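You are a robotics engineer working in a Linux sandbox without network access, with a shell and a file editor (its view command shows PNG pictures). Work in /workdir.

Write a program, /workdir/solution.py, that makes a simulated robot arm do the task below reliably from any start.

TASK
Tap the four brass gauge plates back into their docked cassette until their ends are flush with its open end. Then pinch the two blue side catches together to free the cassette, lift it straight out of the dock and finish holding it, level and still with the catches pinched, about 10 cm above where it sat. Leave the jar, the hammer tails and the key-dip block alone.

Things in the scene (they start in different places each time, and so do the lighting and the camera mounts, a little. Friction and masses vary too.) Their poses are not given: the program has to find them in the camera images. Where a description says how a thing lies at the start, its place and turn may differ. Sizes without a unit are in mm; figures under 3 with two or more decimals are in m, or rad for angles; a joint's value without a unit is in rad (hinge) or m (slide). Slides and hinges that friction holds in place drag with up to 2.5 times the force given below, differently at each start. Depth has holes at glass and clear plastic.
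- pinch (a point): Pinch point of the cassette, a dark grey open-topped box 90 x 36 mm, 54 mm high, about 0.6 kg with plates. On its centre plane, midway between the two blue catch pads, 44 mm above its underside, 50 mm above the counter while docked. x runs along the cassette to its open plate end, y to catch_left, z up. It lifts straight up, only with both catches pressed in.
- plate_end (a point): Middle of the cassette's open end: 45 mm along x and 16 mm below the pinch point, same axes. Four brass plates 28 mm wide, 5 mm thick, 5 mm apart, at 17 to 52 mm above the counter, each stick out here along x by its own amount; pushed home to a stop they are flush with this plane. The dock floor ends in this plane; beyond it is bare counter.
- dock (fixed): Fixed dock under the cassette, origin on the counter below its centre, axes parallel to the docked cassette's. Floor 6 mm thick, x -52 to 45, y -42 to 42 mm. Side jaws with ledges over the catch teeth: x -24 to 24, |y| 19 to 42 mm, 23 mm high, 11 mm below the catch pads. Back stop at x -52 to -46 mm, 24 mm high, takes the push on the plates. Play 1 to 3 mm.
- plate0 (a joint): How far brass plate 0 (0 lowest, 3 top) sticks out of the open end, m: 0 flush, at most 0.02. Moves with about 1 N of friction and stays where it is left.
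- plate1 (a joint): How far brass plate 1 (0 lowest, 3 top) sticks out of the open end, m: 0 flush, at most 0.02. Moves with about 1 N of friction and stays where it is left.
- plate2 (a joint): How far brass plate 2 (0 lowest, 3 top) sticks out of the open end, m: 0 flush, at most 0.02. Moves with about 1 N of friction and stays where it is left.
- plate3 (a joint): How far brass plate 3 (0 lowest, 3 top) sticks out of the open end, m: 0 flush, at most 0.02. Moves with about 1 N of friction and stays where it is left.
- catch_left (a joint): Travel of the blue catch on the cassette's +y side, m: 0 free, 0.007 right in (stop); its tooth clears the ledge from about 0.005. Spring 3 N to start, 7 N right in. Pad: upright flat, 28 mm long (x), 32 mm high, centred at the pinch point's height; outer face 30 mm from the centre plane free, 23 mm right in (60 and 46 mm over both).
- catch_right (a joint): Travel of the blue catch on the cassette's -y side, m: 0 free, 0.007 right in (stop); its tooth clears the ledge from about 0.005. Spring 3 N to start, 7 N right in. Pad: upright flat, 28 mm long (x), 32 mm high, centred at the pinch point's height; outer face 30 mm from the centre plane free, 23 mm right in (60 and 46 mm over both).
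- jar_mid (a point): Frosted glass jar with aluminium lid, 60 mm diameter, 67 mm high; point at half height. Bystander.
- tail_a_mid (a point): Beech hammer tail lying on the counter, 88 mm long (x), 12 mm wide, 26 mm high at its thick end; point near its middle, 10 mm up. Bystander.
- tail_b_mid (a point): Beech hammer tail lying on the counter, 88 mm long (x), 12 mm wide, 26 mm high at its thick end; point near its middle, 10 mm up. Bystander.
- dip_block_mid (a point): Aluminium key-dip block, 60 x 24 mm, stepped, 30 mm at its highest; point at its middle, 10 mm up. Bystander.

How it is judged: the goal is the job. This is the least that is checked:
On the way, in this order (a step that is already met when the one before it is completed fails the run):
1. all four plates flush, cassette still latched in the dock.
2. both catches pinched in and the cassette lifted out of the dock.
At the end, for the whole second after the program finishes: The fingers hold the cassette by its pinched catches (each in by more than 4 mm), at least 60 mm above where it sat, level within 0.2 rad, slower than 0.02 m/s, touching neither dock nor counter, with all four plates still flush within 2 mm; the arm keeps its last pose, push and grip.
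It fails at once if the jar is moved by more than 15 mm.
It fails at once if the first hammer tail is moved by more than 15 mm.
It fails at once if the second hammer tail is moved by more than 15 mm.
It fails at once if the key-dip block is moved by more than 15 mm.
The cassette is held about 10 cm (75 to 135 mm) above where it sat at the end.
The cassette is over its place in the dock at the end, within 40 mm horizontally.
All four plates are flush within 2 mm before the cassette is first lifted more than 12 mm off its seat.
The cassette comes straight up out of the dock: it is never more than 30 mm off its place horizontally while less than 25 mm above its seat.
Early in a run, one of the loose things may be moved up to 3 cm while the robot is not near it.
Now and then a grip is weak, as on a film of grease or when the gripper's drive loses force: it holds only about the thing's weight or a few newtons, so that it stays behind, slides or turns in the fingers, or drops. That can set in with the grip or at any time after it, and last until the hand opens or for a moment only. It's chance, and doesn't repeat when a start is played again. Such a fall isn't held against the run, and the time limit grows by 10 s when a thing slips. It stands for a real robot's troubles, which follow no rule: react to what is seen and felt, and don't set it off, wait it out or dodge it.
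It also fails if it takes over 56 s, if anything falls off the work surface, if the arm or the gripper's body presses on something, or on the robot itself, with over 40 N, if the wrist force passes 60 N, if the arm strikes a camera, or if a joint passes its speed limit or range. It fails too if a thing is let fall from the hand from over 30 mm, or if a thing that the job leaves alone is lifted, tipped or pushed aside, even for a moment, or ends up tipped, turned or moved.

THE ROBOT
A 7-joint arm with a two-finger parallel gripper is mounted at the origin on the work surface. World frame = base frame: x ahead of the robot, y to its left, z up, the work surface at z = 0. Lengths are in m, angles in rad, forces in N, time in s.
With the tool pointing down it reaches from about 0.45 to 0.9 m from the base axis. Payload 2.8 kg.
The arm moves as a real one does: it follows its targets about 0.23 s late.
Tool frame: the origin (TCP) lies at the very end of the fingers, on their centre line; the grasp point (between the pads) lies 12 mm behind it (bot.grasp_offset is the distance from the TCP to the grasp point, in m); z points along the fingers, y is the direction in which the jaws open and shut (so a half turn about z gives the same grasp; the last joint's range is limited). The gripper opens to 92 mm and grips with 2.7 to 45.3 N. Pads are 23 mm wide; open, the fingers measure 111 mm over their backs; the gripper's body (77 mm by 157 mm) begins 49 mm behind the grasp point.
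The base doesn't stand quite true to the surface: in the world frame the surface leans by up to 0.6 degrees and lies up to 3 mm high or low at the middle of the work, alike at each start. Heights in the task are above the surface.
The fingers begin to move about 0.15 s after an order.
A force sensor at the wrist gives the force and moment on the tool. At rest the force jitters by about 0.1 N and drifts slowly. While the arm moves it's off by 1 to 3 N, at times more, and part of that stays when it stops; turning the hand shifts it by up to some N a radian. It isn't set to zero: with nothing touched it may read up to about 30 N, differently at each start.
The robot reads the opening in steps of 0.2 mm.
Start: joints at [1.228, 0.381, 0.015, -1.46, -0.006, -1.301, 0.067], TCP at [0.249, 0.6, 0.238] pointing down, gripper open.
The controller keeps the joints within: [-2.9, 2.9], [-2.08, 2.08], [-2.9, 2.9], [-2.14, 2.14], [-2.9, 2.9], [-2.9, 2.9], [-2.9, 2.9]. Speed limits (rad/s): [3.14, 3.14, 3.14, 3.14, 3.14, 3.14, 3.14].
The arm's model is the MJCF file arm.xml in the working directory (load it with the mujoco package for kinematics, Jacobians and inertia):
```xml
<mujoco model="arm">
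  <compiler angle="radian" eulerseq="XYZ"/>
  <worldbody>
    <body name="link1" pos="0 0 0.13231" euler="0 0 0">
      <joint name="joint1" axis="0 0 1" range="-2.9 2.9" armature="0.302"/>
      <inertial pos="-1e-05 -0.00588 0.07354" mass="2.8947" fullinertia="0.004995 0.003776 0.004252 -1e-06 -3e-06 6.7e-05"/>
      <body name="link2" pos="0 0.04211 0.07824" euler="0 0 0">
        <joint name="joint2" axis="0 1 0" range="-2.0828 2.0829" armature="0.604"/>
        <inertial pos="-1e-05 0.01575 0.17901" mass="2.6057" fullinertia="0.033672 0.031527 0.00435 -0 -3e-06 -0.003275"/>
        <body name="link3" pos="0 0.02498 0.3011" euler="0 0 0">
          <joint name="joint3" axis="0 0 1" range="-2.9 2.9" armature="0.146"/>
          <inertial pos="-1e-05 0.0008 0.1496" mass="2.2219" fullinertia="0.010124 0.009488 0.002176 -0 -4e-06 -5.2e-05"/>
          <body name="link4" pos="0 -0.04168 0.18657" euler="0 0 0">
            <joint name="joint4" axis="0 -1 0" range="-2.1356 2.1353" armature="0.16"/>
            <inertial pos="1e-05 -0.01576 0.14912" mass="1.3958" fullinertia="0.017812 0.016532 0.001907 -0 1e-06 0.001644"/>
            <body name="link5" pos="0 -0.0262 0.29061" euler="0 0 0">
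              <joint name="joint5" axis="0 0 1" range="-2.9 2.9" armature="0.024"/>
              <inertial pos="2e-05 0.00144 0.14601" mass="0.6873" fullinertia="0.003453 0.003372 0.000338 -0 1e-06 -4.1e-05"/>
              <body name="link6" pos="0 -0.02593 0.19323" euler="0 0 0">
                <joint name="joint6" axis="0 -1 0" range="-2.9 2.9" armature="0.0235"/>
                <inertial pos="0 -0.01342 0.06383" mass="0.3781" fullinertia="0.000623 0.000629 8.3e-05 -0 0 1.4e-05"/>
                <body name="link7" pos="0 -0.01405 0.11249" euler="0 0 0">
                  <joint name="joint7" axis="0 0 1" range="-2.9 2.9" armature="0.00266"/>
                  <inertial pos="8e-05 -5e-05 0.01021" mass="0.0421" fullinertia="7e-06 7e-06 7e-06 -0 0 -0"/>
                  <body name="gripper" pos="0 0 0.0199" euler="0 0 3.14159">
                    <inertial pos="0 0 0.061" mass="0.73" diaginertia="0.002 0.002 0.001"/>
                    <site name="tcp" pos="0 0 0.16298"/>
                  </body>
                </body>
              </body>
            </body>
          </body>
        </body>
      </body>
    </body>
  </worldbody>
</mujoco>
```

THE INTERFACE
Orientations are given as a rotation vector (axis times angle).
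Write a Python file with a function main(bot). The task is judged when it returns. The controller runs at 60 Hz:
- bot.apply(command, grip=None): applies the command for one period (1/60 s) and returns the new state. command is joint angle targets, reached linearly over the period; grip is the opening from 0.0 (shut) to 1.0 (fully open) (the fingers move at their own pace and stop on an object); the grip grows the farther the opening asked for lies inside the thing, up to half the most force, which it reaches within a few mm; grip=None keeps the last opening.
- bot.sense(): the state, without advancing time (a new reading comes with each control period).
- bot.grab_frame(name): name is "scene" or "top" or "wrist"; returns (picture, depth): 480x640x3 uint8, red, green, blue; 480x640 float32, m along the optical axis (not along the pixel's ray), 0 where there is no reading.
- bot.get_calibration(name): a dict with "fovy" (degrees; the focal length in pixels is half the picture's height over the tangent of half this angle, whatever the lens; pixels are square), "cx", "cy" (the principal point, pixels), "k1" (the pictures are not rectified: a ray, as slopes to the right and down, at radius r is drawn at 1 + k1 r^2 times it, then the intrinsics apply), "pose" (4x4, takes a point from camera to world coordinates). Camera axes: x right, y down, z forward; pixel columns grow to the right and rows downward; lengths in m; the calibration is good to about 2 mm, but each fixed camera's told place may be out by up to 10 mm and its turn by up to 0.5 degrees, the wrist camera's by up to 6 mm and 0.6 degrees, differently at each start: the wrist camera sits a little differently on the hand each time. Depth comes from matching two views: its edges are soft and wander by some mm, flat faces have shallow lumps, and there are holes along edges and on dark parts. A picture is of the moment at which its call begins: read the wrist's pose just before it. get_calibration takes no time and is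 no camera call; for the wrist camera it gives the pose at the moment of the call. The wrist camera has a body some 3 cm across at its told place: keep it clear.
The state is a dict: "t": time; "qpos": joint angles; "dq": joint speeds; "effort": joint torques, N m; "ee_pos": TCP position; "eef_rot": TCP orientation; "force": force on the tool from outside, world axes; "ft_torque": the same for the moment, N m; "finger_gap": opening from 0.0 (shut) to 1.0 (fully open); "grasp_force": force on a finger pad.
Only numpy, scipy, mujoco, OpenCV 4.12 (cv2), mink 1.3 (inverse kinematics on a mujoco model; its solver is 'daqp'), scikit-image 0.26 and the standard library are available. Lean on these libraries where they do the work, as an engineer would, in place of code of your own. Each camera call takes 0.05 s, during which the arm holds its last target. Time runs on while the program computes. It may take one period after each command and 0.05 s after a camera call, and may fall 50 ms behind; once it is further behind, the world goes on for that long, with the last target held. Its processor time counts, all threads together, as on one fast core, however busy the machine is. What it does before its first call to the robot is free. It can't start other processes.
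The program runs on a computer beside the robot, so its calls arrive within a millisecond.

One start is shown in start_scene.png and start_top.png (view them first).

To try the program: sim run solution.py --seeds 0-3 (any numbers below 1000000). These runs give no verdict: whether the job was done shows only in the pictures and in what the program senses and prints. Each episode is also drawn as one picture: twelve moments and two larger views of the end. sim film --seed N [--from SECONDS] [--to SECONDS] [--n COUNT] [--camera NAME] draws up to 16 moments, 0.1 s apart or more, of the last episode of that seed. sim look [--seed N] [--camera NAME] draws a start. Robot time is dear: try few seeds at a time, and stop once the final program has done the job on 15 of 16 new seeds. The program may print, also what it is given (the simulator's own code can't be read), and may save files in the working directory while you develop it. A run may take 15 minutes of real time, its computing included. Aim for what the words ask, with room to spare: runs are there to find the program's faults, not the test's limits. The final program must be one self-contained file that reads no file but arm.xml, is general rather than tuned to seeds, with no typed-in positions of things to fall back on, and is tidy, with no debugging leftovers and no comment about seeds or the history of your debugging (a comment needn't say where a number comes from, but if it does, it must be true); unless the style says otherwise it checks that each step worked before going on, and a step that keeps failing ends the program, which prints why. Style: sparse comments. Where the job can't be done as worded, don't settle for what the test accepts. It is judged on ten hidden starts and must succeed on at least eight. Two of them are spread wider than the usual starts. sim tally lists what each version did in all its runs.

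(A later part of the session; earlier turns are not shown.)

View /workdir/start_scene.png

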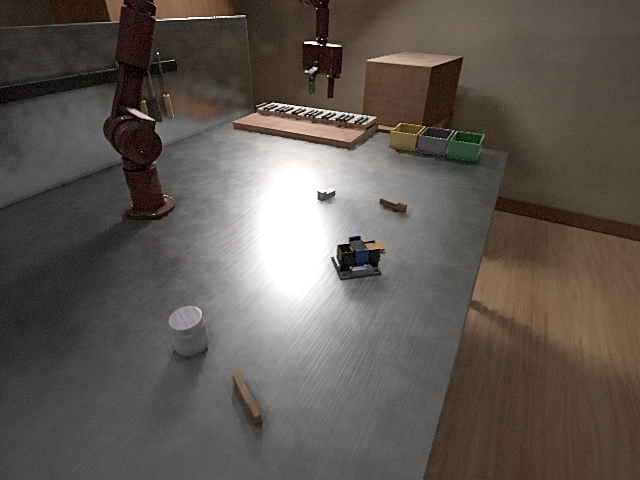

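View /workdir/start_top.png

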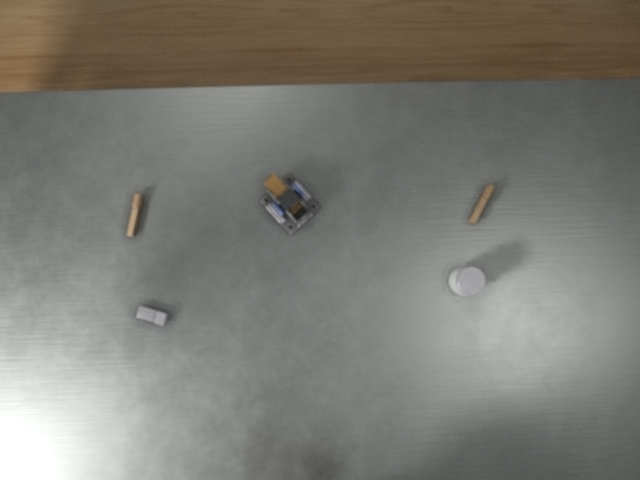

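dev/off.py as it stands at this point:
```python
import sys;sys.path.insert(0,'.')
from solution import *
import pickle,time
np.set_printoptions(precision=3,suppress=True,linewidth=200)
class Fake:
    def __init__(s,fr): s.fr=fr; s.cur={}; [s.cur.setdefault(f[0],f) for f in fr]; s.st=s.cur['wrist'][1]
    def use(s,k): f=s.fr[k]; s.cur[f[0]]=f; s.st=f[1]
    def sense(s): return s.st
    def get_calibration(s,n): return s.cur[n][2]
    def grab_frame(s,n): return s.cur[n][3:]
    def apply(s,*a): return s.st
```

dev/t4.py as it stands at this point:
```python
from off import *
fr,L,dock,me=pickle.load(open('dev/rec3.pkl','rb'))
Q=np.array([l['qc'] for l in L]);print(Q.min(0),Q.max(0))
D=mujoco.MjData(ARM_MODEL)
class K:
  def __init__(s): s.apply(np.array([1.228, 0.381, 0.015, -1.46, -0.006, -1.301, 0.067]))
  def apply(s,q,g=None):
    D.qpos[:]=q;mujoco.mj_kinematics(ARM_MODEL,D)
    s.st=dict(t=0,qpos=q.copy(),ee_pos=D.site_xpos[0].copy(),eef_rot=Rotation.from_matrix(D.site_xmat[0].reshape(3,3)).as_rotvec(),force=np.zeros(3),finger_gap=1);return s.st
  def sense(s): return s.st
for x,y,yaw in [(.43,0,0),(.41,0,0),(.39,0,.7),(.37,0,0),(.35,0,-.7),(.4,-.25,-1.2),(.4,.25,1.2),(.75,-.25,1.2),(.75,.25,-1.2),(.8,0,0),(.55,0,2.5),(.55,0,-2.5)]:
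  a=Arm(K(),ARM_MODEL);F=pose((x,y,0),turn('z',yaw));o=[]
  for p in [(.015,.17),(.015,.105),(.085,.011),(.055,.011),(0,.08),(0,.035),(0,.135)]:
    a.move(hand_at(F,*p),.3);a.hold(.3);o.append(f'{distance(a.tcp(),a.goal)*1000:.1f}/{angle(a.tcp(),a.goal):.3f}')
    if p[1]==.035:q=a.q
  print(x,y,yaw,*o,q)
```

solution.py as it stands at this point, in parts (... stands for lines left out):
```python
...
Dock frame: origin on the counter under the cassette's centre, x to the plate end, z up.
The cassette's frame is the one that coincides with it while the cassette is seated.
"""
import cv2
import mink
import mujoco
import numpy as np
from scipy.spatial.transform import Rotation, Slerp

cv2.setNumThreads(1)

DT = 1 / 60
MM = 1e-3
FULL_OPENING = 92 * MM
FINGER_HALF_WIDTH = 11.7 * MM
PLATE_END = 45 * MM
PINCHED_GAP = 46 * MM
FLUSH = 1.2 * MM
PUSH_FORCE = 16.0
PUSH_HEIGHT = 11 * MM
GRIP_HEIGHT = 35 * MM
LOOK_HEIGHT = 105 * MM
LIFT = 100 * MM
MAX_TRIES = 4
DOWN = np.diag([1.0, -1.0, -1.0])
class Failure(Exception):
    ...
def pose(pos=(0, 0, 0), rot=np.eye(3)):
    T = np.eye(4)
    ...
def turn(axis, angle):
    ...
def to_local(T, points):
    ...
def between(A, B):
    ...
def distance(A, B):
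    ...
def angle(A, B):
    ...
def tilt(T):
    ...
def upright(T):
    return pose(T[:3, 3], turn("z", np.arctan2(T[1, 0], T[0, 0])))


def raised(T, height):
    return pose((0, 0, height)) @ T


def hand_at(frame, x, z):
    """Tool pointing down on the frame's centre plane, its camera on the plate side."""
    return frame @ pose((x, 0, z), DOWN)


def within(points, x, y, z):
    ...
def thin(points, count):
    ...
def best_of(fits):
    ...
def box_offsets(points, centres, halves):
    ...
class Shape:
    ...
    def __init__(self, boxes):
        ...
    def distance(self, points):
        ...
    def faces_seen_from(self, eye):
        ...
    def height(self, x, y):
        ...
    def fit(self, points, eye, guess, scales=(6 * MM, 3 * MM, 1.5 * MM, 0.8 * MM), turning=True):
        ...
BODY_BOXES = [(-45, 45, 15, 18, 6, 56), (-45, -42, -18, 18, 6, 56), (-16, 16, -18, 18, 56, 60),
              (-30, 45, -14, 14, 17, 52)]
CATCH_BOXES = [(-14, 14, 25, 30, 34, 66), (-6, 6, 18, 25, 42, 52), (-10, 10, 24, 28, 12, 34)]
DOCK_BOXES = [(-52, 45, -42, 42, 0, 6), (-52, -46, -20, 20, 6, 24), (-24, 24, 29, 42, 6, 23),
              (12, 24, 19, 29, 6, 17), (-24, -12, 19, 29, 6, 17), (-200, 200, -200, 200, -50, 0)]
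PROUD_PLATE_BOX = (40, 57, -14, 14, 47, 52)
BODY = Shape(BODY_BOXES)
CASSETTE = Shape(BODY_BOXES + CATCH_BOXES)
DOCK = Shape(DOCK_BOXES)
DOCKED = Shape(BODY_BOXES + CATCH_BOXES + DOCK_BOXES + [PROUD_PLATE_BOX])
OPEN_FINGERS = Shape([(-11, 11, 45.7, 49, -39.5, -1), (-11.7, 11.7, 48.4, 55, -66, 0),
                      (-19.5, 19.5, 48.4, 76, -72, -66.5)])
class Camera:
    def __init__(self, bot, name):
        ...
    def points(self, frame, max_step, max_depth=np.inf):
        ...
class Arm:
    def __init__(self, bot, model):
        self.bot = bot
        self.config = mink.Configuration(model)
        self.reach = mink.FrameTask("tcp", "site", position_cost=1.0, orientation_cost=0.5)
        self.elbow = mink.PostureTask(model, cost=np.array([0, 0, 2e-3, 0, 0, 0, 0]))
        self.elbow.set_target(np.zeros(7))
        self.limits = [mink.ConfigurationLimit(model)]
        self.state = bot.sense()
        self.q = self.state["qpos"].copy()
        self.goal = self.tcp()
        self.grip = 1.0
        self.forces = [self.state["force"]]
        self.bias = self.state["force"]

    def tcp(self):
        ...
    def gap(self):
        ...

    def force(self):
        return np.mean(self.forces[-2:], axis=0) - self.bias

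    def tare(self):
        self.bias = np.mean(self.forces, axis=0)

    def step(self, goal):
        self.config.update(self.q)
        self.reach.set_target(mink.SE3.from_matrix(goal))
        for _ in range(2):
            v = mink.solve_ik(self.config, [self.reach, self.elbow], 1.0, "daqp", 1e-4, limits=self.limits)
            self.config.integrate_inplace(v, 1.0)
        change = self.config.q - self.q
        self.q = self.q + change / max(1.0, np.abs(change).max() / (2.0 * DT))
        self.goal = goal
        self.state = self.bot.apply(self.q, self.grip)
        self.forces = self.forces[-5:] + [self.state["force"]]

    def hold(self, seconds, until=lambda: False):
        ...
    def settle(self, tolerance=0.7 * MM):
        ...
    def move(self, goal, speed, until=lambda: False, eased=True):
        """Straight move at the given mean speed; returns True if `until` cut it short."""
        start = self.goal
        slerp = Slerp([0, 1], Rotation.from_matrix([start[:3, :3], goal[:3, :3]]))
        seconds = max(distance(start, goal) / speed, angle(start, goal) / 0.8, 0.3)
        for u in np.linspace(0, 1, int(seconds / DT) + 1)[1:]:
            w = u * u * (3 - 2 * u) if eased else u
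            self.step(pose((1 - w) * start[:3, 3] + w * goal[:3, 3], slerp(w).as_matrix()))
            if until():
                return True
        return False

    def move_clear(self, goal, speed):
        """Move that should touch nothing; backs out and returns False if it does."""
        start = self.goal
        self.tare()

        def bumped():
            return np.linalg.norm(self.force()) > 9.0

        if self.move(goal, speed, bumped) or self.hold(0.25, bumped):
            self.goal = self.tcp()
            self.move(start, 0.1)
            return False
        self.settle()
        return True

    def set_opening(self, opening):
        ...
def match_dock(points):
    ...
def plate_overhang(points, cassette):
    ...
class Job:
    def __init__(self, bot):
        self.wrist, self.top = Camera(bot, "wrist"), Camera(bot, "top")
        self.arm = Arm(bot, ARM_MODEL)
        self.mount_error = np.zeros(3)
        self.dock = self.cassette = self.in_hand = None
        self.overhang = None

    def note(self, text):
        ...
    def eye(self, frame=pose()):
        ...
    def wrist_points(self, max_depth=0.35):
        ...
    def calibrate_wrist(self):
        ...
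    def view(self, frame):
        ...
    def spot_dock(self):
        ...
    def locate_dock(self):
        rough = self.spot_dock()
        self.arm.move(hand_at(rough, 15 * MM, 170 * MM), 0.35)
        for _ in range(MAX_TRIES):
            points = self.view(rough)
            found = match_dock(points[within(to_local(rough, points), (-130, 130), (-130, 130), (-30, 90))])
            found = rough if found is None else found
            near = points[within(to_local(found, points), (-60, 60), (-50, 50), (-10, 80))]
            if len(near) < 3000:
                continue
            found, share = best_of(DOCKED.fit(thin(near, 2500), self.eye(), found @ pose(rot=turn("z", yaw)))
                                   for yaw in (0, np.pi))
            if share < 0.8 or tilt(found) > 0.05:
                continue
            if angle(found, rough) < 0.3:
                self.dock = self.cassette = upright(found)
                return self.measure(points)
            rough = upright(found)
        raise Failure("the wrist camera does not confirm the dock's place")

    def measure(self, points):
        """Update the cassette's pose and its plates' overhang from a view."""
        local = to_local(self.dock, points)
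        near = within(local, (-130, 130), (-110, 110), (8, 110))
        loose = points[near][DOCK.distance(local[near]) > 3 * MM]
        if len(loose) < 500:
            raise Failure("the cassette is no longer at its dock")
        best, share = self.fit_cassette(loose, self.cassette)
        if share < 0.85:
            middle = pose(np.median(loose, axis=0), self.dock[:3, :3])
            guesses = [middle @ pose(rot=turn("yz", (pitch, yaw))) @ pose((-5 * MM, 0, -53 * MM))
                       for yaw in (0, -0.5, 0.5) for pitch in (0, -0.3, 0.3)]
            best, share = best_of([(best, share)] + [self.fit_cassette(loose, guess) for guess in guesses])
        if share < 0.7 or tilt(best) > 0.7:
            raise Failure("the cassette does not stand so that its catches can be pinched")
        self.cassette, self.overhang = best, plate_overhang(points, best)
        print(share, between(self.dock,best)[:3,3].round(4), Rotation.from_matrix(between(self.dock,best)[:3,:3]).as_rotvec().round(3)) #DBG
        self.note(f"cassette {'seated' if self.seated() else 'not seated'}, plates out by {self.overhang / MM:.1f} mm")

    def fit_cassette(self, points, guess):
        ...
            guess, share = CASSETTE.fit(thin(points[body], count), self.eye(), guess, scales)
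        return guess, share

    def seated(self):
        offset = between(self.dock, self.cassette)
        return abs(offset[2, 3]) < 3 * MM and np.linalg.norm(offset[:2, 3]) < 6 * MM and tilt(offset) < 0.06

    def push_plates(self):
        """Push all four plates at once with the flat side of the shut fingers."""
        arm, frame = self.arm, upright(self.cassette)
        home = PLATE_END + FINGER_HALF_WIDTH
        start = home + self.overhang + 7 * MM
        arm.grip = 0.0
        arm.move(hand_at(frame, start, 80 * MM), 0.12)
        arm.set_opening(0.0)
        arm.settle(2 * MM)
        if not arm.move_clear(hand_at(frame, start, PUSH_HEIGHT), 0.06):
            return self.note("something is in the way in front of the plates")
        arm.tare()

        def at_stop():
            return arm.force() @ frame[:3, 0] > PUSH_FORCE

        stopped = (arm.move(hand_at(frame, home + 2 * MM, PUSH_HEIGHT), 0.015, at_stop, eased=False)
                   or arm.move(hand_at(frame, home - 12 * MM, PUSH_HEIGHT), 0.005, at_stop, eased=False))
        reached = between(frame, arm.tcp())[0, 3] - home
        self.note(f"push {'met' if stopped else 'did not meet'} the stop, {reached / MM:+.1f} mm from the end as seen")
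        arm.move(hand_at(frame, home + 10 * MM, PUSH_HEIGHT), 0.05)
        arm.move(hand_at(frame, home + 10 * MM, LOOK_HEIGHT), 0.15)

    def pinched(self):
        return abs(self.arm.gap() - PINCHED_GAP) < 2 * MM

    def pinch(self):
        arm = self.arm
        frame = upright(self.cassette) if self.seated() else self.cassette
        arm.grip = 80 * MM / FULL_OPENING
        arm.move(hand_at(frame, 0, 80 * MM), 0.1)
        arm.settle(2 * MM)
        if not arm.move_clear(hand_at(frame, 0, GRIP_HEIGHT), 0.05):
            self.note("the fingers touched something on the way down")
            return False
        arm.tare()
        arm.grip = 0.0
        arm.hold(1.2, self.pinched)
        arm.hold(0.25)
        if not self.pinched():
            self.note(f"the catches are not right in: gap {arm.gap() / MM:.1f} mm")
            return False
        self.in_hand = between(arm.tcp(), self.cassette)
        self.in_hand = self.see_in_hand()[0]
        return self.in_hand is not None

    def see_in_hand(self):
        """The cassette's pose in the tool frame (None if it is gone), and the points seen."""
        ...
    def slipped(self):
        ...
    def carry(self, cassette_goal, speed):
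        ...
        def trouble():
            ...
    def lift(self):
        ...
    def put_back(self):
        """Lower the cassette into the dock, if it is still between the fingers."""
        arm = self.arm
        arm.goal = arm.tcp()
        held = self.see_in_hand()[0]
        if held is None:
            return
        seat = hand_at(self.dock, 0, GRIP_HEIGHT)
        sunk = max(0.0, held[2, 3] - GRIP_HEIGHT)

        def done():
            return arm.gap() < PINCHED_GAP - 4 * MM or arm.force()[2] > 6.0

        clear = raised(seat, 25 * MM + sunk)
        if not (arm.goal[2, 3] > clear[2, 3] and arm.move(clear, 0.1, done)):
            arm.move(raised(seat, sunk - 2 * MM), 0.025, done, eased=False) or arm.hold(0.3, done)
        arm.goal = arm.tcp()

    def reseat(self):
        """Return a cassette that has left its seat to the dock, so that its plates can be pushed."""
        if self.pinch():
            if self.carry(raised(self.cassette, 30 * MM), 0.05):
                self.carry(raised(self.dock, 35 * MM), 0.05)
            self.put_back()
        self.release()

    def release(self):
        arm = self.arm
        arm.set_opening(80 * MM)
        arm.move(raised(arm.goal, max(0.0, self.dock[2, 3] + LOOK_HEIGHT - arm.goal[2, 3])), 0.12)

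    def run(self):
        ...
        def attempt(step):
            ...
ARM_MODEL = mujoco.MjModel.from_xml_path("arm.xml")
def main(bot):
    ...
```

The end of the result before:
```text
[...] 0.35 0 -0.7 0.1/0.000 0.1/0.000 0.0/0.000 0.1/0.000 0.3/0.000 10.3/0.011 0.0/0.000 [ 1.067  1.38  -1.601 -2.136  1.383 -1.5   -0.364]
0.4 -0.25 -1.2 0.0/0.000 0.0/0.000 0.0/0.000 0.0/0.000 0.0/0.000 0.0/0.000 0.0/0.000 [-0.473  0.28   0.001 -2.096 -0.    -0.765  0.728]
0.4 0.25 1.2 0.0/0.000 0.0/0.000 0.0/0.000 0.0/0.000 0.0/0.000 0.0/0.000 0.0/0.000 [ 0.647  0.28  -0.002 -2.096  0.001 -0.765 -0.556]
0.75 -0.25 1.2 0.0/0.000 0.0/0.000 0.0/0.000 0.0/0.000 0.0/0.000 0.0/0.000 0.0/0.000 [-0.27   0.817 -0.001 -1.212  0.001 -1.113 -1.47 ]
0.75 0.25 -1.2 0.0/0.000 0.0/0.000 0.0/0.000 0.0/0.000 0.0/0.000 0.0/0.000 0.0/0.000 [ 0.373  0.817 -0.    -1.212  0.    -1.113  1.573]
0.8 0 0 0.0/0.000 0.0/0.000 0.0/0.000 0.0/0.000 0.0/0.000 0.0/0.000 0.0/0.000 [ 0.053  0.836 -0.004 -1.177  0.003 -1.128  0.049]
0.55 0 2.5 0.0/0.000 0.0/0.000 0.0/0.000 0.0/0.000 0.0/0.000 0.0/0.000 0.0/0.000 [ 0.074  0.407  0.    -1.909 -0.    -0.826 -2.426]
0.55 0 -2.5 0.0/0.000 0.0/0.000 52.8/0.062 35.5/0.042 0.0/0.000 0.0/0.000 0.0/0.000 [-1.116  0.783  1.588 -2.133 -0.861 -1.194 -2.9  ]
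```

```bash
cd /workdir; python - <<'E'
s=open('solution.py').read()
def rep(a,b):
    global s
    assert a in s,a
    s=s.replace(a,b)
rep("[mink.ConfigurationLimit(model)]","[mink.ConfigurationLimit(model, min_distance_from_limits=0.04)]")
rep('''    def step(self, goal):
        self.config.update(self.q)
        self.reach.set_target(mink.SE3.from_matrix(goal))
        for _ in range(2):
            v = mink.solve_ik(self.config, [self.reach, self.elbow], 1.0, "daqp", 1e-4, limits=self.limits)
            self.config.integrate_inplace(v, 1.0)
        change = self.config.q - self.q
''','''    def solve(self, q, goal):
        self.config.update(q)
        self.reach.set_target(mink.SE3.from_matrix(goal))
        for _ in range(2):
            v = mink.solve_ik(self.config, [self.reach, self.elbow], 1.0, "daqp", 1e-4, limits=self.limits)
            self.config.integrate_inplace(v, 1.0)
        return self.config.q

    def choose_elbow(self, goal):
        """Near the base the elbow must swing aside; settle now on the swing that reaches the goal."""
        q = self.q
        for waypoint in path(self.goal, goal, np.linspace(0, 1, 60)):
            q = self.solve(q, waypoint)
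        self.swing = q[2]

    def step(self, goal):
        swing = self.elbow.target_q[2]
        self.elbow.set_target(np.full(7, swing + np.clip(self.swing - swing, -0.5 * DT, 0.5 * DT)))
        change = self.solve(self.q, goal) - self.q
''')
rep("        self.grip = 1.0\n        self.forces","        self.grip = 1.0\n        self.swing = 0.0\n        self.forces")
rep('''        start = self.goal
        slerp = Slerp([0, 1], Rotation.from_matrix([start[:3, :3], goal[:3, :3]]))
        seconds = max(distance(start, goal) / speed, angle(start, goal) / 0.8, 0.3)
        for u in np.linspace(0, 1, int(seconds / DT) + 1)[1:]:
            w = u * u * (3 - 2 * u) if eased else u
            self.step(pose((1 - w) * start[:3, 3] + w * goal[:3, 3], slerp(w).as_matrix()))
''','''        seconds = max(distance(self.goal, goal) / speed, angle(self.goal, goal) / 0.8, 0.3)
        u = np.linspace(0, 1, int(seconds / DT) + 1)[1:]
        for waypoint in path(self.goal, goal, u * u * (3 - 2 * u) if eased else u):
            self.step(waypoint)
''')
rep('''def hand_at(''','''def path(A, B, fractions):
    rotations = Slerp([0, 1], Rotation.from_matrix([A[:3, :3], B[:3, :3]]))(np.clip(fractions, 0, 1))
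    return [pose((1 - w) * A[:3, 3] + w * B[:3, 3], rot) for w, rot in zip(fractions, rotations.as_matrix())]


def hand_at(''')
rep('''        rough = self.spot_dock()
''','''        rough = self.spot_dock()
        self.arm.choose_elbow(hand_at(rough, -10 * MM, GRIP_HEIGHT))
''')
rep("from scipy.spatial.transform","from scipy.spatial import cKDTree\nfrom scipy.spatial.transform")
rep('''                self.dock = self.cassette = upright(found)
''','''                self.dock = self.cassette = upright(found)
                local = to_local(self.dock, points)
                self.bystanders = points[within(local, (-200, 200), (-200, 200), (7, 110))
                                         & ~within(local, (-80, 72), (-52, 52), (0, 110))]
''')
rep('''        self.overhang = None
''','''        self.overhang = self.bystanders = None
''')
rep('''        near = within(local, (-130, 130), (-110, 110), (8, 110))
        loose = points[near][DOCK.distance(local[near]) > 3 * MM]
''','''        near = within(local, (-150, 150), (-130, 130), (8, 110))
        loose = points[near][DOCK.distance(local[near]) > 3 * MM]
        loose = loose[np.isinf(cKDTree(self.bystanders).query(loose, distance_upper_bound=6 * MM)[0])]
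''')
rep('''        print(share, between(self.dock,best)[:3,3].round(4), Rotation.from_matrix(between(self.dock,best)[:3,:3]).as_rotvec().round(3)) #DBG
''','')
rep('''    def push_plates(self):''','''    def require_room(self, hand, half_span):
        """The fingers, reaching half_span mm to either side, must come down clear of the bystanders."""
        if within(to_local(hand, self.bystanders), (-14, 14), (-half_span, half_span), (-66, 2)).sum() > 30:
            raise Failure("a bystander is where the fingers have to go")

    def push_plates(self):''')
rep('''        arm.grip = 0.0
        arm.move(hand_at(frame, start, 80''','''        self.require_room(hand_at(frame, start, PUSH_HEIGHT), 12)
        arm.grip = 0.0
        arm.move(hand_at(frame, start, 80''')
rep('''        arm.grip = 80 * MM / FULL_OPENING
        arm.move(hand_at(frame, 0, 80 * MM), 0.1)''','''        self.require_room(hand_at(frame, 0, GRIP_HEIGHT), 52)
        arm.grip = APPROACH_OPENING / FULL_OPENING
        arm.move(hand_at(frame, 0, 80 * MM if self.seated() else LOOK_HEIGHT), 0.1)''')
rep("arm.set_opening(80 * MM)","arm.set_opening(APPROACH_OPENING)")
rep("FINGER_HALF_WIDTH =","APPROACH_OPENING = 80 * MM\nFINGER_HALF_WIDTH =")
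rep("return abs(self.arm.gap() - PINCHED_GAP) < 2 * MM","return -3 * MM < self.arm.gap() - PINCHED_GAP < 1.5 * MM")
a=s.index("        arm.goal = arm.tcp()\n        held =");b=s.index("    def reseat")
s=s[:a]+'''        arm.goal = arm.tcp()

        def gone_or_landed():
            return arm.gap() < 33 * MM or arm.force()[2] > 6.0

        held = self.see_in_hand()[0]
        sunk = 30 * MM if held is None else max(0.0, held[2, 3] - GRIP_HEIGHT)
        seat = hand_at(self.dock, 0, GRIP_HEIGHT)
        clear = raised(seat, 25 * MM + sunk)
        ended = gone_or_landed()
        if not ended and arm.goal[2, 3] > clear[2, 3]:
            ended = arm.move(clear, 0.1, gone_or_landed)
        if not ended and not arm.move(raised(seat, -2 * MM), 0.025, gone_or_landed, eased=False):
            arm.hold(0.3, gone_or_landed)
        arm.goal = arm.tcp()

'''+s[b:]
rep('''        self.in_hand = between(arm.tcp(), self.cassette)
        self.in_hand = self.see_in_hand()[0]
        return self.in_hand is not None
''','''        self.in_hand = between(arm.tcp(), self.cassette)
        self.in_hand = self.see_in_hand()[0]
        if self.in_hand is None:
            self.note("the cassette is not seen between the fingers")
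        return self.in_hand is not None
''')
open('solution.py','w').write(s)
E
sed -i 's/;o=\[\]$/;o=[];a.choose_elbow(hand_at(F,-.01,.035))/' dev/t4.py; python dev/t4.py
python -c "
import pickle,numpy as np
L=pickle.load(open('dev/rec3.pkl','rb'))[1];print(np.min([l['qpos'] for l in L],0))
from scipy.spatial import cKDTree;print(cKDTree(np.zeros((0,3))).query(np.zeros((2,3)),distance_upper_bound=.1))"
```

```text
[ 0.014 -0.021 -0.367 -2.136 -0.006 -1.301 -0.06 ] [ 1.229  0.384  0.017 -1.46   0.143 -0.719  0.239]
0.43 0 0 0.0/0.000 0.0/0.000 0.0/0.000 0.0/0.000 0.0/0.000 0.0/0.000 0.0/0.000 [ 0.753  0.439 -0.752 -2.07   0.422 -0.788 -0.257]
0.41 0 0 0.0/0.000 0.0/0.000 0.0/0.000 0.0/0.000 0.0/0.000 0.0/0.000 0.0/0.000 [ 0.977  0.628 -1.061 -2.072  0.731 -0.876 -0.511]
0.39 0 0.7 0.0/0.000 0.0/0.000 0.0/0.000 0.0/0.000 0.0/0.000 0.0/0.000 0.0/0.000 [ 1.08   1.108 -1.432 -2.082  1.216 -1.238 -1.61 ]
0.37 0 0 0.0/0.000 0.0/0.000 0.0/0.000 0.0/0.000 0.0/0.000 9.1/0.010 0.0/0.000 [ 1.041  1.398 -1.602 -2.096  1.397 -1.516 -1.052]
0.35 0 -0.7 1.8/0.002 0.1/0.000 0.0/0.000 0.0/0.000 13.3/0.014 103.1/0.390 0.0/0.000 [ 1.113  1.745 -1.835 -2.096  1.709 -1.807 -0.59 ]
0.4 -0.25 -1.2 0.0/0.000 0.0/0.000 0.0/0.000 0.0/0.000 0.0/0.000 0.0/0.000 0.0/0.000 [ 1.624 -1.22  -1.342 -2.053 -1.156 -1.601  1.783]
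0.4 0.25 1.2 0.0/0.000 0.0/0.000 0.0/0.000 0.0/0.000 0.0/0.000 0.0/0.000 0.0/0.000 [ 0.746  0.3   -0.113 -2.077  0.048 -0.767 -0.597]
0.75 -0.25 1.2 0.0/0.000 0.0/0.000 0.0/0.000 0.0/0.000 0.0/0.000 0.0/0.000 0.0/0.000 [-0.251  0.823 -0.033 -1.205  0.027 -1.114 -1.486]
0.75 0.25 -1.2 0.0/0.000 0.0/0.000 0.0/0.000 0.0/0.000 0.0/0.000 0.0/0.000 0.0/0.000 [ 0.468  0.853 -0.172 -1.177  0.143 -1.123  1.492]
0.8 0 0 0.0/0.000 0.0/0.000 0.0/0.000 0.0/0.000 0.0/0.000 0.0/0.000 0.0/0.000 [ 0.104  0.854 -0.096 -1.158  0.08  -1.133  0.006]
0.55 0 2.5 0.0/0.000 0.0/0.000 0.0/0.000 0.0/0.000 0.0/0.000 0.0/0.000 0.0/0.000 [ 0.106  0.413 -0.039 -1.902  0.021 -0.826 -2.443]
0.55 0 -2.5 0.0/0.000 6.0/0.007 65.5/0.077 48.4/0.057 3.6/0.004 12.3/0.014 0.0/0.000 [-1.109  0.9    1.642 -2.096 -0.932 -1.314 -2.86 ]
[ 0.01556405 -0.01151661 -0.36761112 -2.13744687 -0.00587159 -1.30084759
 -0.06001792]
(array([inf, inf]), array([0, 0]))
```

```bash
cd /workdir; python - <<'E'
s=open('solution.py').read()
def rep(a,b):
    global s
    assert a in s,a
    s=s.replace(a,b)
a=s.index("def path(");b=s.index("def hand_at")
s=s[:a]+'''def path(A, B, fractions):
    """Poses from A to B, arcing round the base; short and vertical moves are all but straight."""
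    rotations = Slerp([0, 1], Rotation.from_matrix([A[:3, :3], B[:3, :3]]))(np.clip(fractions, 0, 1))
    a, b = complex(*A[:2, 3]), complex(*B[:2, 3])
    xy = a * (b / a) ** fractions
    z = A[2, 3] + fractions * (B[2, 3] - A[2, 3])
    return [pose(pos, rot) for pos, rot in zip(np.c_[xy.real, xy.imag, z], rotations.as_matrix())]


'''+s[b:]
rep("min_distance_from_limits=0.04","min_distance_from_limits=0.03")
rep("Straight move at the given mean speed","Move at the given mean speed")
rep('''        for waypoint in path(self.goal, goal, np.linspace(0, 1, 60)):''','''        for waypoint in path(self.goal, goal, np.linspace(0, 1, 60)) + [goal] * 40:''')
rep("hand_at(rough, -10 * MM, GRIP_HEIGHT)","hand_at(rough, -5 * MM, GRIP_HEIGHT)")
open('solution.py','w').write(s)
E
sed -i 's/F,-.01,/F,-.005,/' dev/t4.py; python dev/t4.py; sim run solution.py --seeds 3,12-14
```

```text
[ 0.014 -0.021 -0.367 -2.136 -0.006 -1.301 -0.06 ] [ 1.229  0.384  0.017 -1.46   0.143 -0.719  0.239]
0.43 0 0 0.0/0.000 0.0/0.000 0.0/0.000 0.0/0.000 0.0/0.000 0.0/0.000 0.0/0.000 [ 0.626  0.363 -0.593 -2.095  0.291 -0.763 -0.15 ]
0.41 0 0 0.0/0.000 0.0/0.000 0.0/0.000 0.0/0.000 0.0/0.000 0.0/0.000 0.0/0.000 [ 0.882  0.487 -0.899 -2.095  0.534 -0.803 -0.346]
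0.39 0 0.7 0.0/0.000 0.0/0.000 0.0/0.000 0.0/0.000 0.0/0.000 0.0/0.000 0.0/0.000 [ 1.063  0.737 -1.197 -2.102  0.883 -0.944 -1.34 ]
0.37 0 0 0.0/0.000 0.0/0.000 0.0/0.000 0.0/0.000 0.0/0.000 5.7/0.006 0.0/0.000 [ 1.047  1.395 -1.6   -2.106  1.399 -1.51  -1.056]
0.35 0 -0.7 0.0/0.000 0.0/0.000 0.0/0.000 0.0/0.000 9.8/0.010 77.5/0.285 0.0/0.000 [ 1.086  1.704 -1.796 -2.106  1.655 -1.778 -0.554]
0.4 -0.25 -1.2 0.0/0.000 0.0/0.000 0.0/0.000 0.0/0.000 0.0/0.000 0.0/0.000 0.0/0.000 [-0.403  0.293 -0.078 -2.083  0.032 -0.766  0.699]
0.4 0.25 1.2 0.0/0.000 0.0/0.000 0.0/0.000 0.0/0.000 0.0/0.000 0.0/0.000 0.0/0.000 [ 0.663  0.283 -0.02  -2.093  0.008 -0.766 -0.562]
0.75 -0.25 1.2 0.0/0.000 0.0/0.000 0.0/0.000 0.0/0.000 0.0/0.000 0.0/0.000 0.0/0.000 [-0.266  0.818 -0.007 -1.21   0.006 -1.113 -1.474]
0.75 0.25 -1.2 0.0/0.000 0.0/0.000 0.0/0.000 0.0/0.000 0.0/0.000 0.0/0.000 0.0/0.000 [ 0.4    0.826 -0.046 -1.202  0.038 -1.114  1.552]
0.8 0 0 0.0/0.000 0.0/0.000 0.0/0.000 0.0/0.000 0.0/0.000 0.0/0.000 0.0/0.000 [ 0.067  0.841 -0.029 -1.172  0.024 -1.129  0.038]
0.55 0 2.5 0.0/0.000 0.0/0.000 0.0/0.000 0.0/0.000 0.0/0.000 0.0/0.000 0.0/0.000 [ 0.076  0.407 -0.003 -1.909  0.001 -0.826 -2.427]
0.55 0 -2.5 0.0/0.000 2.8/0.003 62.3/0.073 45.2/0.053 0.4/0.001 9.0/0.011 0.0/0.000 [-1.111  0.868  1.627 -2.106 -0.913 -1.281 -2.87 ]
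seed 3: ran (19.23 s, 0.43 s of it while the program computed)
  peaks (forces smoothed over 0.04 s; joint_speed as a share of its limit): {'wrist_N': 21.01, 'joint_speed': 0.19}
  printed:
      3.2 s  cassette seated, plates out by 14.1 mm
      9.7 s  push met the stop, -1.6 mm from the end as seen
     11.5 s  cassette seated, plates out by 0.0 mm
     17.9 s  holding 100 mm up, 0.5 mm aside, tilt 0.003 rad, gap 45.1 mm, plates out by 0.0 mm
     17.9 s  done
seed 12: ran (19.28 s, 0.45 s of it while the program computed)
  peaks (forces smoothed over 0.04 s; joint_speed as a share of its limit): {'wrist_N': 19.12, 'joint_speed': 0.27}
  printed:
      3.4 s  cassette seated, plates out by 15.4 mm
      9.6 s  push met the stop, -1.7 mm from the end as seen
     11.5 s  cassette seated, plates out by 0.1 mm
     17.9 s  holding 100 mm up, 0.4 mm aside, tilt 0.004 rad, gap 45.1 mm, plates out by 0.3 mm
     17.9 s  done
seed 13: ran (19.44 s, 0.41 s of it while the program computed)
  peaks (forces smoothed over 0.04 s; joint_speed as a share of its limit): {'wrist_N': 18.29, 'joint_speed': 0.27}
  printed:
      3.4 s  cassette seated, plates out by 17.2 mm
      9.7 s  push met the stop, -2.3 mm from the end as seen
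     11.7 s  cassette seated, plates out by 0.2 mm
     18.1 s  holding 100 mm up, 0.3 mm aside, tilt 0.004 rad, gap 45.1 mm, plates out by 0.4 mm
     18.1 s  done
seed 14: ran (19.06 s, 0.41 s of it while the program computed)
  peaks (forces smoothed over 0.04 s; joint_speed as a share of its limit): {'wrist_N': 19.04, 'joint_speed': 0.27}
  printed:
      3.1 s  cassette seated, plates out by 16.0 mm
      9.5 s  push met the stop, -1.9 mm from the end as seen
     11.3 s  cassette seated, plates out by 0.1 mm
     17.7 s  holding 100 mm up, 0.3 mm aside, tilt 0.003 rad, gap 44.8 mm, plates out by 0.4 mm
     17.7 s  done
seed 3 drawn, picture: /workdir/pics/film_19_3.png
seed 12 drawn, picture: /workdir/pics/film_19_12.png
seed 13 drawn, picture: /workdir/pics/film_19_13.png
seed 14 drawn, picture: /workdir/pics/film_19_14.png
4 run
```

```bash
cd /workdir; (cat solution.py dev/wrap.txt; echo "Z=0.062;GAP=.52;MOM=18"; cat dev/hook.txt; cat <<'E'
_m=Job.measure;_n=[0]
def _measure(self,p):
    _m(self,p)
    print(between(self.dock,self.cassette)[:3,3].round(4),tilt(self.cassette).round(3))
    if _st['on'] and _n[0]<2:
        _n[0]+=1;self.overhang=.004
Job.measure=_measure
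E
) > dev/fd.py; sim run dev/fd.py --seeds 15; sed -n '285,600p' solution.py
```

```text
seed 15: ran (42.36 s, 0.42 s of it while the program computed)
  peaks (forces smoothed over 0.04 s; joint_speed as a share of its limit): {'wrist_N': 19.0, 'joint_speed': 0.32}
  printed:
      3.8 s  cassette seated, plates out by 15.0 mm
    [0.0001 0.0001 0.    ] 0.003
     10.2 s  push met the stop, -0.3 mm from the end as seen
     12.0 s  cassette seated, plates out by 0.6 mm
    [-0.0013 -0.0002  0.0001] 0.004
    inject 15.7917
     16.0 s  the grip gave: gap 48.0 mm
     17.8 s  cassette not seated, plates out by 0.4 mm
    [0.003  0.01   0.0078] 0.312
     27.0 s  cassette seated, plates out by 0.3 mm
    [0.0008 0.0009 0.0001] 0.003
     32.7 s  push did not meet the stop, -1.0 mm from the end as seen
     34.4 s  cassette seated, plates out by 0.3 mm
    [-0.0014  0.0006  0.0001] 0.005
     40.9 s  holding 100 mm up, 0.3 mm aside, tilt 0.006 rad, gap 45.1 mm, plates out by 0.6 mm
     40.9 s  done
    rec 12 mount [ 0.13931556 -5.61630476 -2.92440175] dock [ 0.52404424 -0.00829798  0.00234732] -48.46617543223191
seed 15 drawn, picture: /workdir/pics/film_20_15.png
1 run
    for band in (20 * MM, 8 * MM, 4 * MM):
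        plane = np.linalg.lstsq(np.c_[counter[:, :2], np.ones(len(counter))], counter[:, 2], rcond=None)[0]
        counter = counter[np.abs(counter[:, :2] @ plane[:2] + plane[2] - counter[:, 2]) < band]

    corner = points[:, :2].min(axis=0) - radius * cell
    cells = ((points[:, :2] - corner) / cell).astype(int)
    size = cells.max(axis=0) + radius + 1
    index = np.ravel_multi_index(cells.T, size)
    total, count = (cv2.GaussianBlur(np.bincount(index, w, size.prod()).reshape(size), (0, 0), 0.6)
                    for w in (points[:, 2] - points[:, :2] @ plane[:2] - plane[2], np.ones(len(points))))
    heights = np.float32(total / np.maximum(count, 1e-3))

    grid = np.mgrid[-radius:radius + 1, -radius:radius + 1] * cell
    matches = []
    for yaw in np.radians(np.arange(-180, 180, 6)):
        x, y = np.tensordot(turn("z", -yaw)[:2, :2], grid, 1)
        outline = cv2.GaussianBlur(np.float32(DOCKED.height(x, y)), (0, 0), 1.0)
        footprint = np.float32((np.abs(x) < 70 * MM) & (np.abs(y) < 50 * MM))
        error = (cv2.matchTemplate(heights ** 2, footprint, cv2.TM_CCORR)
                 - 2 * cv2.matchTemplate(heights, outline, cv2.TM_CCORR))
        _, score, _, (j, i) = cv2.minMaxLoc(-error / np.sum(outline ** 2))
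        matches.append((score, yaw, i, j))
    score, yaw, i, j = max(matches)
    xy = corner + (np.array([i, j]) + radius + 0.5) * cell
    return pose((*xy, xy @ plane[:2] + plane[2]), turn("z", yaw)) if score > 0.6 else None


def plate_overhang(points, cassette):
    """How far the farthest plate sticks out of the open end."""
    local = to_local(cassette, points)
    reach = [np.sort(local[within(local, (35, 72), (-11, 11), (z - 2, z + 7)), 0]) for z in (17, 27, 37, 47)]
    if len(reach[-1]) < 50:
        raise Failure("the plates cannot be seen")
    return max(x[-20] for x in reach if len(x) >= 20) - PLATE_END


class Job:
    def __init__(self, bot):
        self.wrist, self.top = Camera(bot, "wrist"), Camera(bot, "top")
        self.arm = Arm(bot, ARM_MODEL)
        self.mount_error = np.zeros(3)
        self.dock = self.cassette = self.in_hand = None
        self.overhang = self.bystanders = None

    def note(self, text):
        print(f"{self.arm.state['t']:5.1f} s  {text}")

    def eye(self, frame=pose()):
        return to_local(frame, self.arm.bot.get_calibration("wrist")["pose"][:3, 3])

    def wrist_points(self, max_depth=0.35):
        """What the wrist camera sees, in the tool frame."""
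        return self.wrist.points(self.arm.tcp(), 10 * MM, max_depth) - self.mount_error

    def calibrate_wrist(self):
        """The open fingers are a known shape at a known place: their offset is the camera's."""
        self.arm.set_opening(FULL_OPENING)
        for _ in range(MAX_TRIES):
            points = self.wrist_points()
            points = points[within(points, (-25, 30), (-70, 70), (-72, 5))]
            found, share = OPEN_FINGERS.fit(thin(points, 1500), self.eye(self.arm.tcp()), pose(), turning=False)
            if share > 0.7:
                self.mount_error = found[:3, 3]
                return
        raise Failure("the wrist camera cannot make out the fingers")

    def view(self, frame):
        """World points seen with the open hand above the frame."""
        self.arm.grip = 1.0
        self.arm.move(hand_at(frame, 15 * MM, LOOK_HEIGHT), 0.25)
        self.arm.settle()
        tcp, points = self.arm.tcp(), self.wrist_points()
        return to_local(np.linalg.inv(tcp), points[points[:, 2] > 8 * MM])

    def spot_dock(self):
        for _ in range(MAX_TRIES):
            points = self.top.points(pose(), max_step=0.1)
            rough = match_dock(points[within(points, (200, 1100), (-650, 650), (-30, 110))])
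            if rough is not None:
                return rough
        raise Failure("the top camera does not show the docked cassette")

    def locate_dock(self):
        rough = self.spot_dock()
        self.arm.choose_elbow(hand_at(rough, -5 * MM, GRIP_HEIGHT))
        self.arm.move(hand_at(rough, 15 * MM, 170 * MM), 0.35)
        for _ in range(MAX_TRIES):
            points = self.view(rough)
            found = match_dock(points[within(to_local(rough, points), (-130, 130), (-130, 130), (-30, 90))])
            found = rough if found is None else found
            near = points[within(to_local(found, points), (-60, 60), (-50, 50), (-10, 80))]
            if len(near) < 3000:
                continue
            found, share = best_of(DOCKED.fit(thin(near, 2500), self.eye(), found @ pose(rot=turn("z", yaw)))
                                   for yaw in (0, np.pi))
            if share < 0.8 or tilt(found) > 0.05:
                continue
            if angle(found, rough) < 0.3:
                self.dock = self.cassette = upright(found)
                local = to_local(self.dock, points)
                self.bystanders = points[within(local, (-200, 200), (-200, 200), (7, 110))
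                                         & ~within(local, (-80, 72), (-52, 52), (0, 110))]
                return self.measure(points)
            rough = upright(found)
        raise Failure("the wrist camera does not confirm the dock's place")

    def measure(self, points):
        """Update the cassette's pose and its plates' overhang from a view."""
        local = to_local(self.dock, points)
        near = within(local, (-150, 150), (-130, 130), (8, 110))
        loose = points[near][DOCK.distance(local[near]) > 3 * MM]
        loose = loose[np.isinf(cKDTree(self.bystanders).query(loose, distance_upper_bound=6 * MM)[0])]
        if len(loose) < 500:
            raise Failure("the cassette is no longer at its dock")
        best, share = self.fit_cassette(loose, self.cassette)
        if share < 0.85:
            middle = pose(np.median(loose, axis=0), self.dock[:3, :3])
            guesses = [middle @ pose(rot=turn("yz", (pitch, yaw))) @ pose((-5 * MM, 0, -53 * MM))
                       for yaw in (0, -0.5, 0.5) for pitch in (0, -0.3, 0.3)]
            best, share = best_of([(best, share)] + [self.fit_cassette(loose, guess) for guess in guesses])
        if share < 0.7 or tilt(best) > 0.7:
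            raise Failure("the cassette does not stand so that its catches can be pinched")
        self.cassette, self.overhang = best, plate_overhang(points, best)
        self.note(f"cassette {'seated' if self.seated() else 'not seated'}, plates out by {self.overhang / MM:.1f} mm")

    def fit_cassette(self, points, guess):
        for count, scales in ((500, (6 * MM, 3 * MM, 1.5 * MM)), (2000, [0.8 * MM])):
            local = to_local(guess, points)
            body = within(local, (-70, 70), (-50, 50), (0, 90)) & ~within(local, (41, 70), (-15, 15), (0, 56))
            if body.sum() < 300:
                return guess, 0.0
            guess, share = CASSETTE.fit(thin(points[body], count), self.eye(), guess, scales)
        return guess, share

    def seated(self):
        offset = between(self.dock, self.cassette)
        return abs(offset[2, 3]) < 3 * MM and np.linalg.norm(offset[:2, 3]) < 6 * MM and tilt(offset) < 0.06

    def require_room(self, hand, half_span):
        """The fingers, reaching half_span mm to either side, must come down clear of the bystanders."""
        if within(to_local(hand, self.bystanders), (-14, 14), (-half_span, half_span), (-66, 2)).sum() > 30:
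            raise Failure("a bystander is where the fingers have to go")

    def push_plates(self):
        """Push all four plates at once with the flat side of the shut fingers."""
        arm, frame = self.arm, upright(self.cassette)
        home = PLATE_END + FINGER_HALF_WIDTH
        start = home + self.overhang + 7 * MM
        self.require_room(hand_at(frame, start, PUSH_HEIGHT), 12)
        arm.grip = 0.0
        arm.move(hand_at(frame, start, 80 * MM), 0.12)
        arm.set_opening(0.0)
        arm.settle(2 * MM)
        if not arm.move_clear(hand_at(frame, start, PUSH_HEIGHT), 0.06):
            return self.note("something is in the way in front of the plates")
        arm.tare()

        def at_stop():
            return arm.force() @ frame[:3, 0] > PUSH_FORCE

        stopped = (arm.move(hand_at(frame, home + 2 * MM, PUSH_HEIGHT), 0.015, at_stop, eased=False)
                   or arm.move(hand_at(frame, home - 12 * MM, PUSH_HEIGHT), 0.005, at_stop, eased=False))
        reached = between(frame, arm.tcp())[0, 3] - home
        self.note(f"push {'met' if stopped else 'did not meet'} the stop, {reached / MM:+.1f} mm from the end as seen")
        arm.move(hand_at(frame, home + 10 * MM, PUSH_HEIGHT), 0.05)
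        arm.move(hand_at(frame, home + 10 * MM, LOOK_HEIGHT), 0.15)

    def pinched(self):
        return -3 * MM < self.arm.gap() - PINCHED_GAP < 1.5 * MM

    def pinch(self):
        arm = self.arm
        frame = upright(self.cassette) if self.seated() else self.cassette
        self.require_room(hand_at(frame, 0, GRIP_HEIGHT), 52)
        arm.grip = APPROACH_OPENING / FULL_OPENING
        arm.move(hand_at(frame, 0, 80 * MM if self.seated() else LOOK_HEIGHT), 0.1)
        arm.settle(2 * MM)
        if not arm.move_clear(hand_at(frame, 0, GRIP_HEIGHT), 0.05):
            self.note("the fingers touched something on the way down")
            return False
        arm.tare()
        arm.grip = 0.0
        arm.hold(1.2, self.pinched)
        arm.hold(0.25)
        if not self.pinched():
            self.note(f"the catches are not right in: gap {arm.gap() / MM:.1f} mm")
            return False
        self.in_hand = between(arm.tcp(), self.cassette)
        self.in_hand = self.see_in_hand()[0]
        if self.in_hand is None:
            self.note("the cassette is not seen between the fingers")
        return self.in_hand is not None

    def see_in_hand(self):
        """The cassette's pose in the tool frame (None if it is gone), and the points seen."""
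        points = self.wrist_points(max_depth=0.2)
        local = to_local(self.in_hand, points)
        body = within(local, (-45, 48), (-20, 20), (25, 75)) & ~within(local, (41, 70), (-15, 15), (0, 56))
        if body.sum() < 500:
            return None, points
        found, share = BODY.fit(thin(points[body], 800), self.eye(self.arm.tcp()), self.in_hand, (3 * MM, 1 * MM))
        return (found if share > 0.6 else None), points

    def slipped(self):
        """Whether the cassette has moved in the fingers since it was pinched."""
        now = self.see_in_hand()[0]
        return now is None or distance(now, self.in_hand) > 4 * MM or angle(now, self.in_hand) > 0.08

    def carry(self, cassette_goal, speed):
        """Move the held cassette while watching the grip; returns False if it gives."""
        arm = self.arm
        next_look = arm.state["t"] + 0.2

        def trouble():
            nonlocal next_look
            if not self.pinched() or np.linalg.norm(arm.force()) > 25.0:
                return True
            if arm.state["t"] < next_look:
                return False
            next_look = arm.state["t"] + 0.3
            return self.slipped()

        goal = cassette_goal @ np.linalg.inv(self.in_hand)
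        return not (arm.move(goal, speed, trouble) or arm.hold(0.4, trouble))

    def lift(self):
        start = self.dock if self.seated() else self.arm.tcp() @ self.in_hand
        if not (self.carry(raised(start, 28 * MM), 0.025) and self.carry(raised(self.dock, LIFT), 0.055)):
            return False
        self.arm.settle()
        held, points = self.see_in_hand()
        if held is None or not self.pinched():
            return False
        final = between(self.dock, self.arm.tcp() @ held)
        overhang = plate_overhang(points, held)
        self.note(f"holding {final[2, 3] / MM:.0f} mm up, {np.linalg.norm(final[:2, 3]) / MM:.1f} mm aside, tilt "
                  f"{tilt(final):.3f} rad, gap {self.arm.gap() / MM:.1f} mm, plates out by {overhang / MM:.1f} mm")
        return abs(final[2, 3] - LIFT) < 8 * MM and tilt(final) < 0.1 and overhang < 1.5 * FLUSH

    def put_back(self):
        """Lower the cassette into the dock, if it is still between the fingers."""
        arm = self.arm
        arm.goal = arm.tcp()

        def gone_or_landed():
            return arm.gap() < 33 * MM or arm.force()[2] > 6.0

        held = self.see_in_hand()[0]
        sunk = 30 * MM if held is None else max(0.0, held[2, 3] - GRIP_HEIGHT)
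        seat = hand_at(self.dock, 0, GRIP_HEIGHT)
        clear = raised(seat, 25 * MM + sunk)
        ended = gone_or_landed()
        if not ended and arm.goal[2, 3] > clear[2, 3]:
            ended = arm.move(clear, 0.1, gone_or_landed)
        if not ended and not arm.move(raised(seat, -2 * MM), 0.025, gone_or_landed, eased=False):
            arm.hold(0.3, gone_or_landed)
        arm.goal = arm.tcp()

    def reseat(self):
        """Return a cassette that has left its seat to the dock, so that its plates can be pushed."""
        if self.pinch():
            if self.carry(raised(self.cassette, 30 * MM), 0.05):
                self.carry(raised(self.dock, 35 * MM), 0.05)
            self.put_back()
        self.release()

    def release(self):
        arm = self.arm
        arm.set_opening(APPROACH_OPENING)
        arm.move(raised(arm.goal, max(0.0, self.dock[2, 3] + LOOK_HEIGHT - arm.goal[2, 3])), 0.12)

    def run(self):
        self.calibrate_wrist()
        self.locate_dock()
        tries = {"push the plates flush": 0, "seat the cassette again": 0, "lift the cassette": 0}

        def attempt(step):
            tries[step] += 1
            if tries[step] > MAX_TRIES:
                raise Failure(f"could not {step} in {MAX_TRIES} tries")

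        while True:
            if self.overhang > FLUSH and self.seated():
                attempt("push the plates flush")
                self.push_plates()
            elif self.overhang > FLUSH:
                attempt("seat the cassette again")
                self.reseat()
            else:
                attempt("lift the cassette")
                if self.pinch():
                    if self.lift():
                        return
                    self.note(f"the grip gave: gap {self.arm.gap() / MM:.1f} mm")
                    self.put_back()
                self.release()
            self.measure(self.view(self.dock))


ARM_MODEL = mujoco.MjModel.from_xml_path("arm.xml")


def main(bot):
    job = Job(bot)
    try:
        job.run()
        job.note("done")
    except Failure as why:
        job.note(f"stopped: {why}")
```

```bash
cd /workdir; cat > dev/t5.py <<'E'
from off import *
for n in (0,2,3,4,5,8):
  fr,L,dock,me=pickle.load(open(f'dev/rec{n}.pkl','rb'))
  b=Fake(fr);j=Job(b);j.mount_error=me;ref=None;o=[];prev=None
  for k,f in enumerate(fr):
    if f[1]['grasp_force']>20:
      b.use(k)
      if ref is None: j.in_hand=between(j.arm.tcp(),dock);ref=j.in_hand=j.see_in_hand()[0];prev=ref;continue
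      h=j.see_in_hand()[0];o.append((distance(h,ref)*1e3,angle(h,ref),distance(h,prev)*1e3,angle(h,prev)));prev=h
  print(n,len(o),np.max(o,0))
E
python dev/t5.py
```

```text
0 10 [0.581 0.012 0.499 0.012]
2 13 [0.403 0.009 0.427 0.016]
3 13 [0.324 0.007 0.373 0.01 ]
4 13 [0.384 0.01  0.391 0.011]
5 13 [0.915 0.015 0.757 0.013]
8 13 [0.616 0.01  0.764 0.011]
```

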